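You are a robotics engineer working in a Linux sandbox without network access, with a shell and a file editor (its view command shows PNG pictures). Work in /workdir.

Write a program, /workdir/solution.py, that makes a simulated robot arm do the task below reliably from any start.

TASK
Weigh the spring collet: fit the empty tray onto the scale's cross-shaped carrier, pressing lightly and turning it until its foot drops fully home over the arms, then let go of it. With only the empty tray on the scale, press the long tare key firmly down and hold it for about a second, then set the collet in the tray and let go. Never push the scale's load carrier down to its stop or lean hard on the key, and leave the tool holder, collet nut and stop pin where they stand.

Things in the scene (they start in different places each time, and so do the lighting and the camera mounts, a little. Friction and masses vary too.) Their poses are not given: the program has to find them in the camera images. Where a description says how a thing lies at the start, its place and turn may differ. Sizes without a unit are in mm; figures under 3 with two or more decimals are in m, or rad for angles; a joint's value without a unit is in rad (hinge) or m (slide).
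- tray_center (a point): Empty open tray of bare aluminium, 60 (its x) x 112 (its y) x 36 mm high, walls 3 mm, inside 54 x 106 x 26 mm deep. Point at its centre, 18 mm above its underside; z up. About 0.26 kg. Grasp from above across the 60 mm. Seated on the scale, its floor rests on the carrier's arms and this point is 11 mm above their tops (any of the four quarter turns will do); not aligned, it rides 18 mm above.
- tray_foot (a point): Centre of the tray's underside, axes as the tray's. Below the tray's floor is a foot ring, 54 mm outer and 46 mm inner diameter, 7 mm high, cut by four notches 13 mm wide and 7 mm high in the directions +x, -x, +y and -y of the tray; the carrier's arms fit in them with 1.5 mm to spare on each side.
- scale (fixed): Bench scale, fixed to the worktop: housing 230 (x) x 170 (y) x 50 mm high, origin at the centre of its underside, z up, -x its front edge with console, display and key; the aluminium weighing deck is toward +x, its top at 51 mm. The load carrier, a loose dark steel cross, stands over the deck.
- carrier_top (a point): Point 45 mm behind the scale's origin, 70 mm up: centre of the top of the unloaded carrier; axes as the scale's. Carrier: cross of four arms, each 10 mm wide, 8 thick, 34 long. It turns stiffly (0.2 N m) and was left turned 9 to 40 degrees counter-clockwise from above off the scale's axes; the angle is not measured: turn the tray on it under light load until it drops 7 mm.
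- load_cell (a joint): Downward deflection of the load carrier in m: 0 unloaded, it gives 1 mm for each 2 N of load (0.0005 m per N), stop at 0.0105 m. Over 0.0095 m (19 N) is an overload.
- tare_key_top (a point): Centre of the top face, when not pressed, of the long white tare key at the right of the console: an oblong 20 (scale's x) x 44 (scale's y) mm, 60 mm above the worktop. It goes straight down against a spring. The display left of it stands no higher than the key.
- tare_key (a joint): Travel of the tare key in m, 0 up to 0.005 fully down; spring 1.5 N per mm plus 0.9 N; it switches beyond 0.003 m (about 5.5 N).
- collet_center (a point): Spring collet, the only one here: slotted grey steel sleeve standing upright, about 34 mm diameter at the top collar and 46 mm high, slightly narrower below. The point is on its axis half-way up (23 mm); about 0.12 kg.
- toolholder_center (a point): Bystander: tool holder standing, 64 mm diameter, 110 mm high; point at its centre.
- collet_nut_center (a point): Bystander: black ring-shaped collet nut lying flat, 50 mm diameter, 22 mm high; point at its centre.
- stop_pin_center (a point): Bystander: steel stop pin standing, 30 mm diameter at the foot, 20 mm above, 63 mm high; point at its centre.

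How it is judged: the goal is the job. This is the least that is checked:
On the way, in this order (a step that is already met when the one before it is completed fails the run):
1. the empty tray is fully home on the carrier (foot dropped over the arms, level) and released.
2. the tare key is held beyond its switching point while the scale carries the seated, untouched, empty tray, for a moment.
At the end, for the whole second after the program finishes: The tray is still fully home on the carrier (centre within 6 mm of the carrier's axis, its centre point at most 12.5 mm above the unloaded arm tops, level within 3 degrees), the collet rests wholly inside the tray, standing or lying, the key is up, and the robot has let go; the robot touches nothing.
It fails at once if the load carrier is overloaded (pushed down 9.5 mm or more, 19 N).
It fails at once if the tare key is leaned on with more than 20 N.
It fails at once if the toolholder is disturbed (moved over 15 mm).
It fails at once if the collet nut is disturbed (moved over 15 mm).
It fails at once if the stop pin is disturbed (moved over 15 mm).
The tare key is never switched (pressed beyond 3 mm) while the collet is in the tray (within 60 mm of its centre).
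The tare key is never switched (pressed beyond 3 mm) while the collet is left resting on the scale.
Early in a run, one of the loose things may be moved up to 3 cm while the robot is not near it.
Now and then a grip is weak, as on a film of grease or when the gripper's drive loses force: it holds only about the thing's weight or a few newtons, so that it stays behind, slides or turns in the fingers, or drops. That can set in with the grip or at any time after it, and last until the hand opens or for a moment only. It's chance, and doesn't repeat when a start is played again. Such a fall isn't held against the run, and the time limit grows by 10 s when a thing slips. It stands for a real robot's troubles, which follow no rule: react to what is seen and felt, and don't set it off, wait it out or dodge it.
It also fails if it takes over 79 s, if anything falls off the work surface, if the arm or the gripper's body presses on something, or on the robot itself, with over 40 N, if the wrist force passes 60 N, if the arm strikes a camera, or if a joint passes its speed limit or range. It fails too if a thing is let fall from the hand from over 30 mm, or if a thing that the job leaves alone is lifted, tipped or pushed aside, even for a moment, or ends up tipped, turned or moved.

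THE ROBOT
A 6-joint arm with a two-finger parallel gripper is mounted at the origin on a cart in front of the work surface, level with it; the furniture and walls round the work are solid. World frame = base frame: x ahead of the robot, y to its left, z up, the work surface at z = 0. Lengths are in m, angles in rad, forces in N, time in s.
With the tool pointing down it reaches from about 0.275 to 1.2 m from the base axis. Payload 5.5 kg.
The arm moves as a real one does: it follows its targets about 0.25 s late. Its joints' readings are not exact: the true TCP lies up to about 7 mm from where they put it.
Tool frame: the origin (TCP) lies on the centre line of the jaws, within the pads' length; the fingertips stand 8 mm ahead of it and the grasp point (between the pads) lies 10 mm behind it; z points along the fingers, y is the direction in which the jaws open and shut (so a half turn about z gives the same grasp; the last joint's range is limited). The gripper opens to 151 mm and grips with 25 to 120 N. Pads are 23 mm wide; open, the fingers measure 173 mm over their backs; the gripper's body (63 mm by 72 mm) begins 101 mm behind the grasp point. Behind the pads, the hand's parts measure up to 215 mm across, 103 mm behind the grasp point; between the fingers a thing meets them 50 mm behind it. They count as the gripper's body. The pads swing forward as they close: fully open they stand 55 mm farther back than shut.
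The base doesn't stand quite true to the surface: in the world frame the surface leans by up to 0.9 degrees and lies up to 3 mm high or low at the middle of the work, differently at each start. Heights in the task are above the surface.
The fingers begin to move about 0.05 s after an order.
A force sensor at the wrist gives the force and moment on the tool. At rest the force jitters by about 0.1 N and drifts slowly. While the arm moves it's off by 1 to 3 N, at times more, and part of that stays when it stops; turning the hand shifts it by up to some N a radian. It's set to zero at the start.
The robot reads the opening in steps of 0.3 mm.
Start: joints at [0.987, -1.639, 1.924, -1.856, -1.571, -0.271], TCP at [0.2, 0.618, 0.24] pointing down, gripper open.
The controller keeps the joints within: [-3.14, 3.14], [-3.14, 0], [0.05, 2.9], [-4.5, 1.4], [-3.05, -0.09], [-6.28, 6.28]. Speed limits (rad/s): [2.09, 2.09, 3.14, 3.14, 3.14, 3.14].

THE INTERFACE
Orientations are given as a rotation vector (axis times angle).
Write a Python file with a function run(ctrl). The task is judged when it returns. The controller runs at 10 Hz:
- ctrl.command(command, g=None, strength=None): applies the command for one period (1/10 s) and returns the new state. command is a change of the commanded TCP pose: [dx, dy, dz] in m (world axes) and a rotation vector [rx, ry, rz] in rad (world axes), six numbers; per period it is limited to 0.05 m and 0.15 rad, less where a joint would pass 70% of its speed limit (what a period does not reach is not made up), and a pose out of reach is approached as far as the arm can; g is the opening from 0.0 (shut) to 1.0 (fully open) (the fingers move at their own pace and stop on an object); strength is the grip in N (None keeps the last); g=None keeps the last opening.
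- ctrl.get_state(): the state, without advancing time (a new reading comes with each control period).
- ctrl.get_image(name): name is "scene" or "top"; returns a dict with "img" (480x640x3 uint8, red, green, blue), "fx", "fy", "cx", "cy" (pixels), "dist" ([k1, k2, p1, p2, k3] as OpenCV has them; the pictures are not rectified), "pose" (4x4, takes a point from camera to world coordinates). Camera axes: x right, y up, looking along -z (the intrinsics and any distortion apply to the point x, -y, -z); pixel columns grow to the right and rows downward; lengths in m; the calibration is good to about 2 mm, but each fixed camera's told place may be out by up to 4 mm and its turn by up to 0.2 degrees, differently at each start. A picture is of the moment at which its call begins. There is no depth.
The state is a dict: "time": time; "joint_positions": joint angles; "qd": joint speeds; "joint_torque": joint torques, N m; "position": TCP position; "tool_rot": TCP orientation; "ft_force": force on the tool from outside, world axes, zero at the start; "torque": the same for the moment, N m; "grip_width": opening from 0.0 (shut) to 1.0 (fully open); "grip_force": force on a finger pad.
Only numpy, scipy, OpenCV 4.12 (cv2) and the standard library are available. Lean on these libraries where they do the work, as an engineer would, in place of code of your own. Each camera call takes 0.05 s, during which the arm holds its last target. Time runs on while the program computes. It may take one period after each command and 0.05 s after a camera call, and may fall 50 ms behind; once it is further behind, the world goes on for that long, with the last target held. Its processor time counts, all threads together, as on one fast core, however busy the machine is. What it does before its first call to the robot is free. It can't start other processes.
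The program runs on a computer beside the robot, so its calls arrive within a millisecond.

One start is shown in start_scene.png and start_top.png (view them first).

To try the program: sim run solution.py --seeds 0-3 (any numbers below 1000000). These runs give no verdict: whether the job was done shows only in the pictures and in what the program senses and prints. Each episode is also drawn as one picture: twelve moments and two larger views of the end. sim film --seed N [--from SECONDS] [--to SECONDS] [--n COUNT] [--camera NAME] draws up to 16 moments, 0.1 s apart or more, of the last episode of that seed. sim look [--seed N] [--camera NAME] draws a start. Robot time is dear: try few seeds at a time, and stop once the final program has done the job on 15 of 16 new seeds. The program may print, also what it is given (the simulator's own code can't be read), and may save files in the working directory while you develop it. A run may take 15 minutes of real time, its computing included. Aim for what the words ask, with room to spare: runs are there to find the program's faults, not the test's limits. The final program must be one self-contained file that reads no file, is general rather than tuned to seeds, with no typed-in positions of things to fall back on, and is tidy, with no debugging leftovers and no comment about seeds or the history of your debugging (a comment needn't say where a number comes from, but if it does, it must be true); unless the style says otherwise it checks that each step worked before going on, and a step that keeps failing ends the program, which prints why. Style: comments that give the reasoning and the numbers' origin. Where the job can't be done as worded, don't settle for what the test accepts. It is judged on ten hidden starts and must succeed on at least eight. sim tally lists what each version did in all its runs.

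View /workdir/start_scene.png

View /workdir/start_top.png

```bash
cd /workdir; ls -la; sim --help; sim run --help; sim look --help; sim film --help; nproc; python3 -c "import cv2,scipy,numpy;print(cv2.__version__,scipy.__version__,numpy.__version__)"
```

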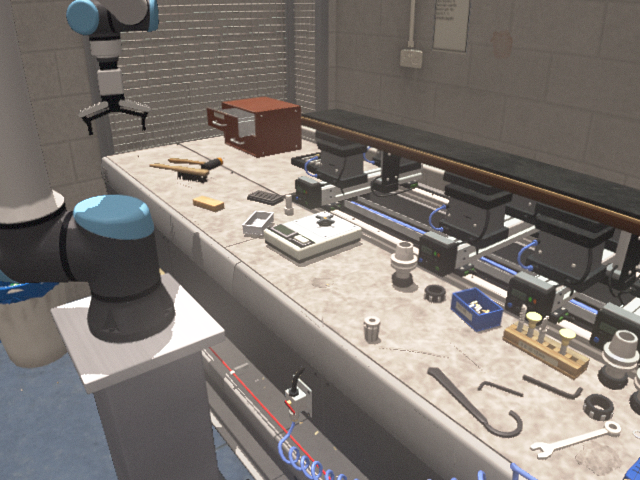

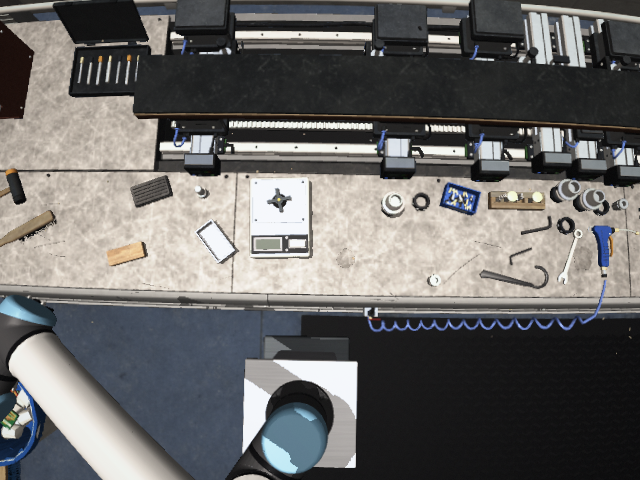

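```text
total 964
drwxr-xr-x  3 agent agent   4096 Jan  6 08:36 .
drwxr-xr-x 23 root  root    4096 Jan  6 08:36 ..
drwxr-xr-x  2 agent agent   4096 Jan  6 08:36 pics
-rw-r--r--  1 agent agent 540387 Jan  1  1970 start_scene.png
-rw-r--r--  1 agent agent 430937 Jan  1  1970 start_top.png
usage: sim [-h] {run,look,film,tally} ...

positional arguments:
  {run,look,film,tally}

options:
  -h, --help            show this help message and exit
usage: sim run [-h] [--seeds SEEDS] [--film] program

positional arguments:
  program

options:
  -h, --help     show this help message and exit
  --seeds SEEDS
  --film
usage: sim look [-h] [--seed SEED] [--camera CAMERA]

options:
  -h, --help       show this help message and exit
  --seed SEED
  --camera CAMERA
usage: sim film [-h] [--seed SEED] [--from START] [--to STOP] [--n N]
                [--camera CAMERA]

options:
  -h, --help       show this help message and exit
  --seed SEED
  --from START
  --to STOP
  --n N
  --camera CAMERA
4
4.12.0 1.16.1 2.3.5
```

```bash
cd /workdir; mkdir -p data; cat > grab.py <<'E'
import numpy as np, pickle, time, os
def run(ctrl):
    s=ctrl.get_state()
    d={'state':s}
    for n in ('top','scene'):
        d[n]=[ctrl.get_image(n) for _ in range(3)]
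    k=len(os.listdir('data'))
    pickle.dump(d,open('data/g_%d.pkl'%int(time.time()*1000),'wb'))
    np.set_printoptions(precision=4,suppress=True)
    print(s)
    for n in ('top','scene'):
        print({k:v for k,v in d[n][0].items() if k!='img'})
E
sim run grab.py --seeds 0-3; ls -la data pics; sim look --seed 5 --camera top; sim tally
```

```text
seed 0: ran (1.6 s)
  peaks (forces smoothed over 0.04 s; joint_speed as a share of its limit): {'wrist_N': 0.04, 'joint_speed': 0.0}
  printed:
    {'time': 0.0, 'joint_positions': array([ 0.987 , -1.6387,  1.9242, -1.8563, -1.5708, -0.271 ]), 'qd': array([ 0.0006, -0.0004, -0.0017,  0.0001, -0.0013,  0.0002]), 'joint_torque': array([  0.042 , -41.2043, -46.9507,  -4.5105,  -0.0214,   0.0099]), 'position': array([0.2   , 0.6185, 0.24  ]), 'tool_rot': array([ 2.5403,  1.8483, -0.    ]), 'ft_force': array([0., 0., 0.]), 'torque': array([-0.    , -0.0005,  0.0003]), 'grip_force': 0.0, 'grip_width': 0.9990716180371354}
    {'fx': 475.8912472677402, 'fy': 475.8912472677402, 'cx': 315.5834999561621, 'cy': 231.6279575930223, 'dist': array([-0.1288,  0.    ,  0.    ,  0.    ,  0.    ]), 'pose': array([[ 0.004 ,  0.9882, -0.1533,  0.3192],
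           [-1.    ,  0.0031, -0.0066, -0.0193],
           [-0.006 ,  0.1533,  0.9882,  1.3727],
           [ 0.    ,  0.    ,  0.    ,  1.    ]])}
    {'fx': 512.9996303406182, 'fy': 512.9996303406182, 'cx': 321.2345898834093, 'cy': 238.4672272232077, 'dist': array([-0.1099,  0.    ,  0.    ,  0.    ,  0.    ]), 'pose': array([[ 0.7843,  0.2856, -0.5507, -0.2438],
           [-0.6195,  0.3122, -0.7203, -1.0083],
           [-0.0338,  0.906 ,  0.4218,  0.6401],
           [ 0.    ,  0.    ,  0.    ,  1.    ]])}
seed 1: ran (1.6 s)
  peaks (forces smoothed over 0.04 s; joint_speed as a share of its limit): {'wrist_N': 0.04, 'joint_speed': 0.0}
  printed:
    {'time': 0.0, 'joint_positions': array([ 0.987 , -1.6387,  1.9242, -1.8563, -1.5708, -0.271 ]), 'qd': array([-0.0004,  0.0001, -0.0011,  0.0002,  0.0011,  0.0011]), 'joint_torque': array([ -0.6513, -40.0454, -47.1675,  -4.552 ,  -0.0102,   0.0231]), 'position': array([0.2   , 0.6185, 0.24  ]), 'tool_rot': array([-2.5403, -1.8483, -0.    ]), 'ft_force': array([0., 0., 0.]), 'torque': array([0.0061, 0.004 , 0.0023]), 'grip_force': 0.0, 'grip_width': 0.9990716180371354}
    {'fx': 475.8912472677402, 'fy': 475.8912472677402, 'cx': 315.5834999561621, 'cy': 231.6279575930223, 'dist': array([-0.1288,  0.    ,  0.    ,  0.    ,  0.    ]), 'pose': array([[-0.0192,  0.993 , -0.1167,  0.3381],
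           [-0.9998, -0.0183,  0.0088, -0.0182],
           [ 0.0066,  0.1168,  0.9931,  1.3691],
           [ 0.    ,  0.    ,  0.    ,  1.    ]])}
    {'fx': 512.9996303406182, 'fy': 512.9996303406182, 'cx': 321.2345898834093, 'cy': 238.4672272232077, 'dist': array([-0.1099,  0.    ,  0.    ,  0.    ,  0.    ]), 'pose': array([[ 0.7866,  0.2774, -0.5517, -0.2205],
           [-0.6174,  0.3357, -0.7114, -0.9846],
           [-0.0121,  0.9002,  0.4353,  0.6598],
           [ 0.    ,  0.    ,  0.    ,  1.    ]])}
seed 2: ran (1.6 s)
  peaks (forces smoothed over 0.04 s; joint_speed as a share of its limit): {'wrist_N': 0.05, 'joint_speed': 0.0}
  printed:
    {'time': 0.0, 'joint_positions': array([ 0.987 , -1.6387,  1.9242, -1.8563, -1.5708, -0.271 ]), 'qd': array([-0.0004, -0.0005,  0.0005,  0.0004,  0.0007, -0.001 ]), 'joint_torque': array([  0.2074, -41.532 , -46.8969,  -4.5003,  -0.0152,  -0.0178]), 'position': array([0.2   , 0.6185, 0.24  ]), 'tool_rot': array([ 2.5403,  1.8483, -0.    ]), 'ft_force': array([0., 0., 0.]), 'torque': array([-0.0001,  0.0009,  0.0007]), 'grip_force': 0.0, 'grip_width': 0.9990716180371354}
    {'fx': 475.8912472677402, 'fy': 475.8912472677402, 'cx': 315.5834999561621, 'cy': 231.6279575930223, 'dist': array([-0.1288,  0.    ,  0.    ,  0.    ,  0.    ]), 'pose': array([[-0.0288,  0.9881, -0.1511,  0.302 ],
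           [-0.9994, -0.0311, -0.0126, -0.0404],
           [-0.0171,  0.1506,  0.9884,  1.3924],
           [ 0.    ,  0.    ,  0.    ,  1.    ]])}
    {'fx': 512.9996303406182, 'fy': 512.9996303406182, 'cx': 321.2345898834093, 'cy': 238.4672272232077, 'dist': array([-0.1099,  0.    ,  0.    ,  0.    ,  0.    ]), 'pose': array([[ 0.7901,  0.2602, -0.555 , -0.2497],
           [-0.6129,  0.3358, -0.7152, -1.0116],
           [ 0.0002,  0.9053,  0.4248,  0.6432],
           [ 0.    ,  0.    ,  0.    ,  1.    ]])}
seed 3: ran (1.6 s)
  peaks (forces smoothed over 0.04 s; joint_speed as a share of its limit): {'wrist_N': 0.03, 'joint_speed': 0.0}
  printed:
    {'time': 0.0, 'joint_positions': array([ 0.987 , -1.6387,  1.9242, -1.8563, -1.5708, -0.271 ]), 'qd': array([-0.0007,  0.0005, -0.0005,  0.0011, -0.0014, -0.0002]), 'joint_torque': array([  0.7995, -41.7064, -46.8745,  -4.4669,   0.0391,  -0.0035]), 'position': array([0.2   , 0.6185, 0.24  ]), 'tool_rot': array([-2.5403, -1.8483,  0.    ]), 'ft_force': array([0., 0., 0.]), 'torque': array([-0.0048,  0.0007,  0.0036]), 'grip_force': 0.0, 'grip_width': 0.9990716180371354}
    {'fx': 475.8912472677402, 'fy': 475.8912472677402, 'cx': 315.5834999561621, 'cy': 231.6279575930223, 'dist': array([-0.1288,  0.    ,  0.    ,  0.    ,  0.    ]), 'pose': array([[-0.0124,  0.9884, -0.1511,  0.3005],
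           [-0.9999, -0.0137, -0.008 , -0.0324],
           [-0.01  ,  0.151 ,  0.9885,  1.3836],
           [ 0.    ,  0.    ,  0.    ,  1.    ]])}
    {'fx': 512.9996303406182, 'fy': 512.9996303406182, 'cx': 321.2345898834093, 'cy': 238.4672272232077, 'dist': array([-0.1099,  0.    ,  0.    ,  0.    ,  0.    ]), 'pose': array([[ 0.803 ,  0.2239, -0.5523, -0.2488],
           [-0.595 ,  0.3526, -0.7222, -0.9965],
           [ 0.0331,  0.9086,  0.4164,  0.6423],
           [ 0.    ,  0.    ,  0.    ,  1.    ]])}
4 run
data:
total 21624
drwxr-xr-x 2 agent agent    4096 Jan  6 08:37 .
drwxr-xr-x 4 agent agent    4096 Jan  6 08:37 ..
-rw-r--r-- 1 agent agent 5532400 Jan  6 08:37 g_1799224663227.pkl
-rw-r--r-- 1 agent agent 5532400 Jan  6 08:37 g_1799224663233.pkl
-rw-r--r-- 1 agent agent 5532400 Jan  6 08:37 g_1799224663493.pkl
-rw-r--r-- 1 agent agent 5532400 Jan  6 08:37 g_1799224663629.pkl

pics:
total 8
drwxr-xr-x 2 agent agent 4096 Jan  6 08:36 .
drwxr-xr-x 4 agent agent 4096 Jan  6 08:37 ..
picture: /workdir/pics/look_1.png
version 1, grab.py: 4 runs, on seeds 0-3; peak wrist force 0 N, highest fall 0 mm, largest shift of a thing to be left alone 0 mm
The program as it stands hasn't run.
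```

```bash
cd /workdir; cat > v.py <<'E'
import pickle,glob,cv2,numpy as np
fs=sorted(glob.glob('data/g_*.pkl'))
T=[];S=[]
for f in fs:
    d=pickle.load(open(f,'rb'))
    print(d['top'][0]['pose'][:3,3], np.std(d['top'][0]['img'].astype(float)-d['top'][1]['img'])/1.414)
    T.append(cv2.resize(d['top'][0]['img'][150:320,130:510,::-1],None,fx=3,fy=3,interpolation=cv2.INTER_CUBIC))
    S.append(cv2.resize(d['scene'][0]['img'][170:370,190:490,::-1],None,fx=3,fy=3,interpolation=cv2.INTER_CUBIC))
cv2.imwrite('t.png',np.vstack(T));cv2.imwrite('s.png',np.vstack([np.hstack(S[:2]),np.hstack(S[2:])]))
E
python3 v.py; python3 -c "
import cv2;print(cv2.imread('/workdir/pics/look_1.png').shape)"
```

View /workdir/t.png

View /workdir/s.png

View /workdir/pics/look_1.png

```text
[ 0.33810524 -0.01819077  1.36911927] 0.6627252313452302
[ 0.30047185 -0.03242019  1.38361386] 0.6489076245592172
[ 0.31921993 -0.01932924  1.37272646] 0.6493066732494879
[ 0.3019551  -0.04038045  1.39242111] 0.6553426587013828
(480, 640, 3)
```

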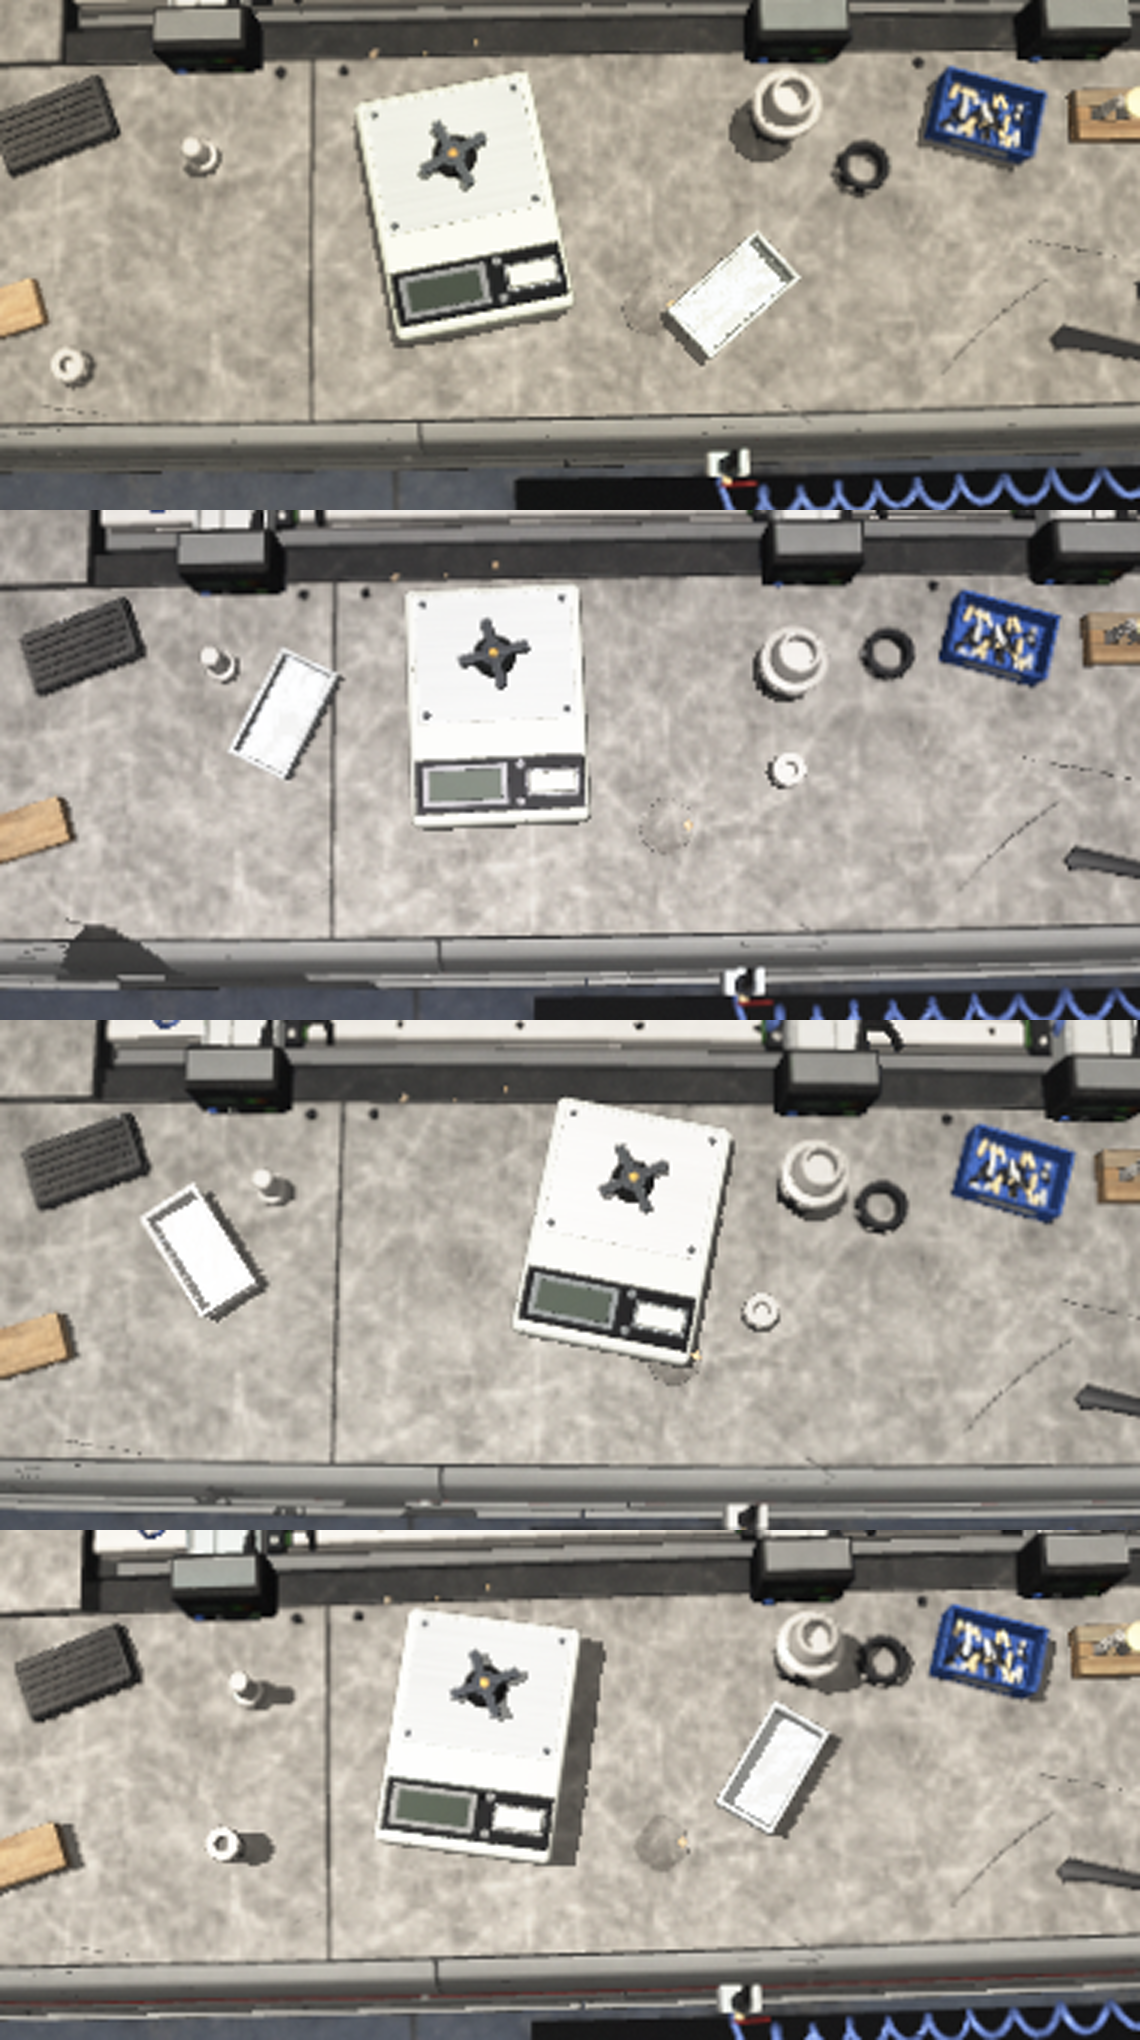

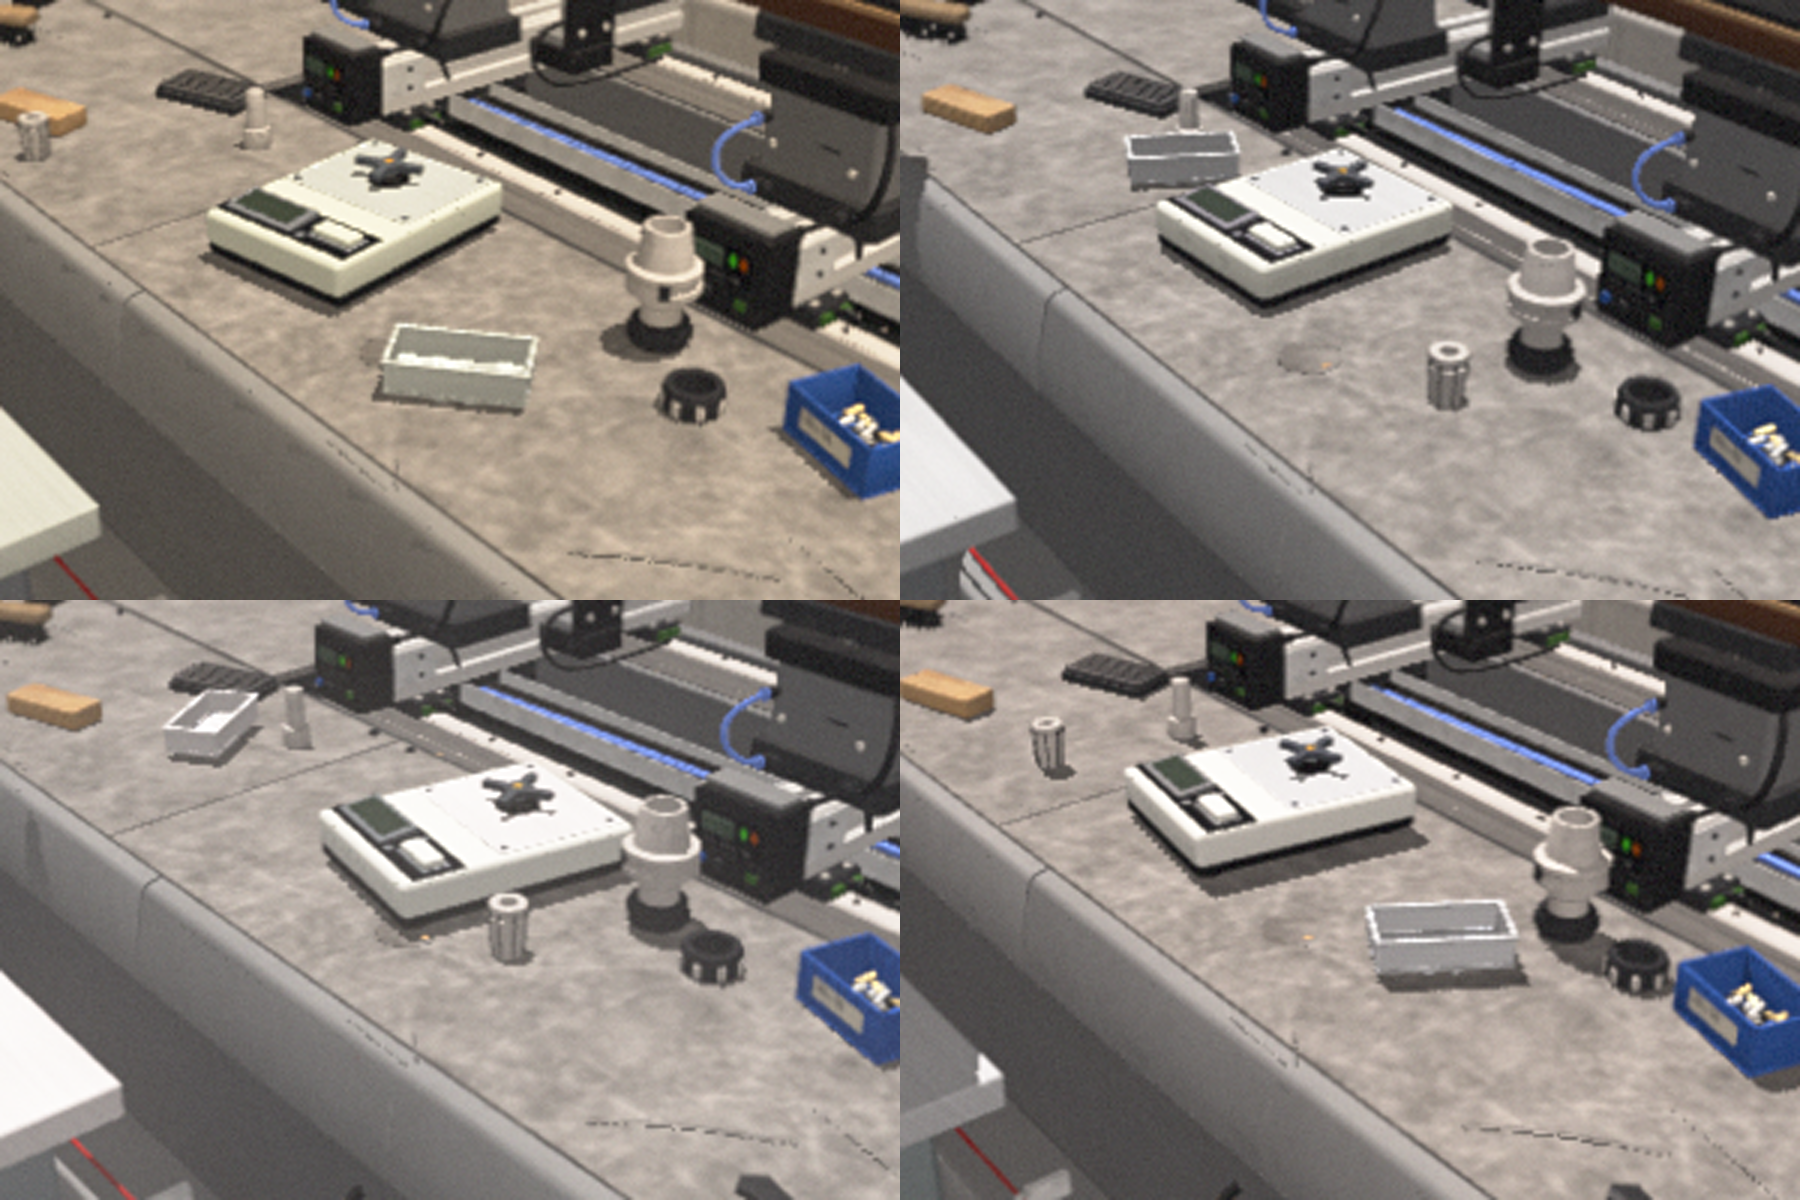

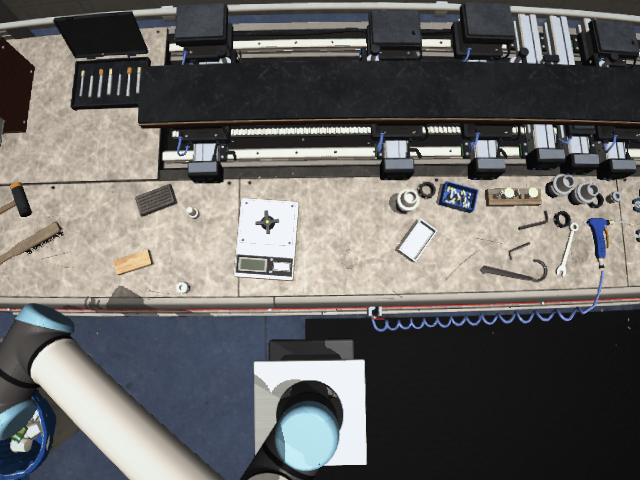

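```bash
cd /workdir; cat > cam.py <<'E'
import numpy as np, cv2, pickle, glob
def proj(c,P):
    P=np.asarray(P,float); T=c['pose']
    q=(P-T[:3,3])@T[:3,:3]
    x=q[...,0]/-q[...,2]; y=-q[...,1]/-q[...,2]
    k=1+c['dist'][0]*(x*x+y*y)
    return np.stack([c['fx']*x*k+c['cx'],c['fy']*y*k+c['cy']],-1)
def back(c,uv,z):
    K=np.array([[c['fx'],0,c['cx']],[0,c['fy'],c['cy']],[0,0,1]])
    n=cv2.undistortPoints(np.array(uv,float).reshape(-1,1,2),K,c['dist']).reshape(-1,2)
    d=np.c_[n[:,0],-n[:,1],-np.ones(len(n))]@c['pose'][:3,:3].T
    o=c['pose'][:3,3]
    return o+d*((z-o[2])/d[:,2:3])
def ortho(c,ctr,yaw,z,hx,hy,res,interp=cv2.INTER_CUBIC):
    a=np.arange(hx,-hx-1e-9,-res); b=np.arange(hy,-hy-1e-9,-res)
    A,B=np.meshgrid(a,b,indexing='ij')
    cs,sn=np.cos(yaw),np.sin(yaw)
    P=np.stack([ctr[0]+cs*A-sn*B,ctr[1]+sn*A+cs*B,np.full_like(A,z)],-1)
    uv=proj(c,P).astype(np.float32)
    return cv2.remap(c['img'],uv[...,0],uv[...,1],interp)
def load(): return [pickle.load(open(f,'rb')) for f in sorted(glob.glob('data/g_*.pkl'))]
E
cat > v2.py <<'E'
from cam import *
D=load()
hub=[(453,153),(493,652-510),(633,1177-1020),(484,1683-1530)]
o=[];o2=[]
for d,h in zip(D,hub):
    c=d['top'][0]; uv=((h[0]+.5)/3-.5+130,(h[1]+.5)/3-.5+150)
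    p=back(c,uv,0.07)[0]; print(p)
    u,v=int(uv[0]),int(uv[1])
    o.append(cv2.resize(c['img'][v-20:v+20,u-20:u+20,::-1],None,fx=11,fy=11,interpolation=cv2.INTER_NEAREST))
    c=d['scene'][0]; u,v=proj(c,p).astype(int)
    o2.append(cv2.resize(c['img'][v-20:v+20,u-20:u+20,::-1],None,fx=11,fy=11,interpolation=cv2.INTER_NEAREST))
cv2.imwrite('t.png',np.vstack([np.hstack(o),np.hstack(o2)]))
cv2.imwrite('s.png',np.vstack([ortho(d['top'][0],(0.56,0),0,0,0.2,0.62,0.001)[...,::-1] for d in D]))
E
python3 v2.py
```

View /workdir/t.png

View /workdir/s.png

```text
[0.57892491 0.06544019 0.07      ]
[0.60115564 0.03802263 0.07      ]
[ 0.60542598 -0.08055056  0.07      ]
[0.59531991 0.04375317 0.07      ]
```

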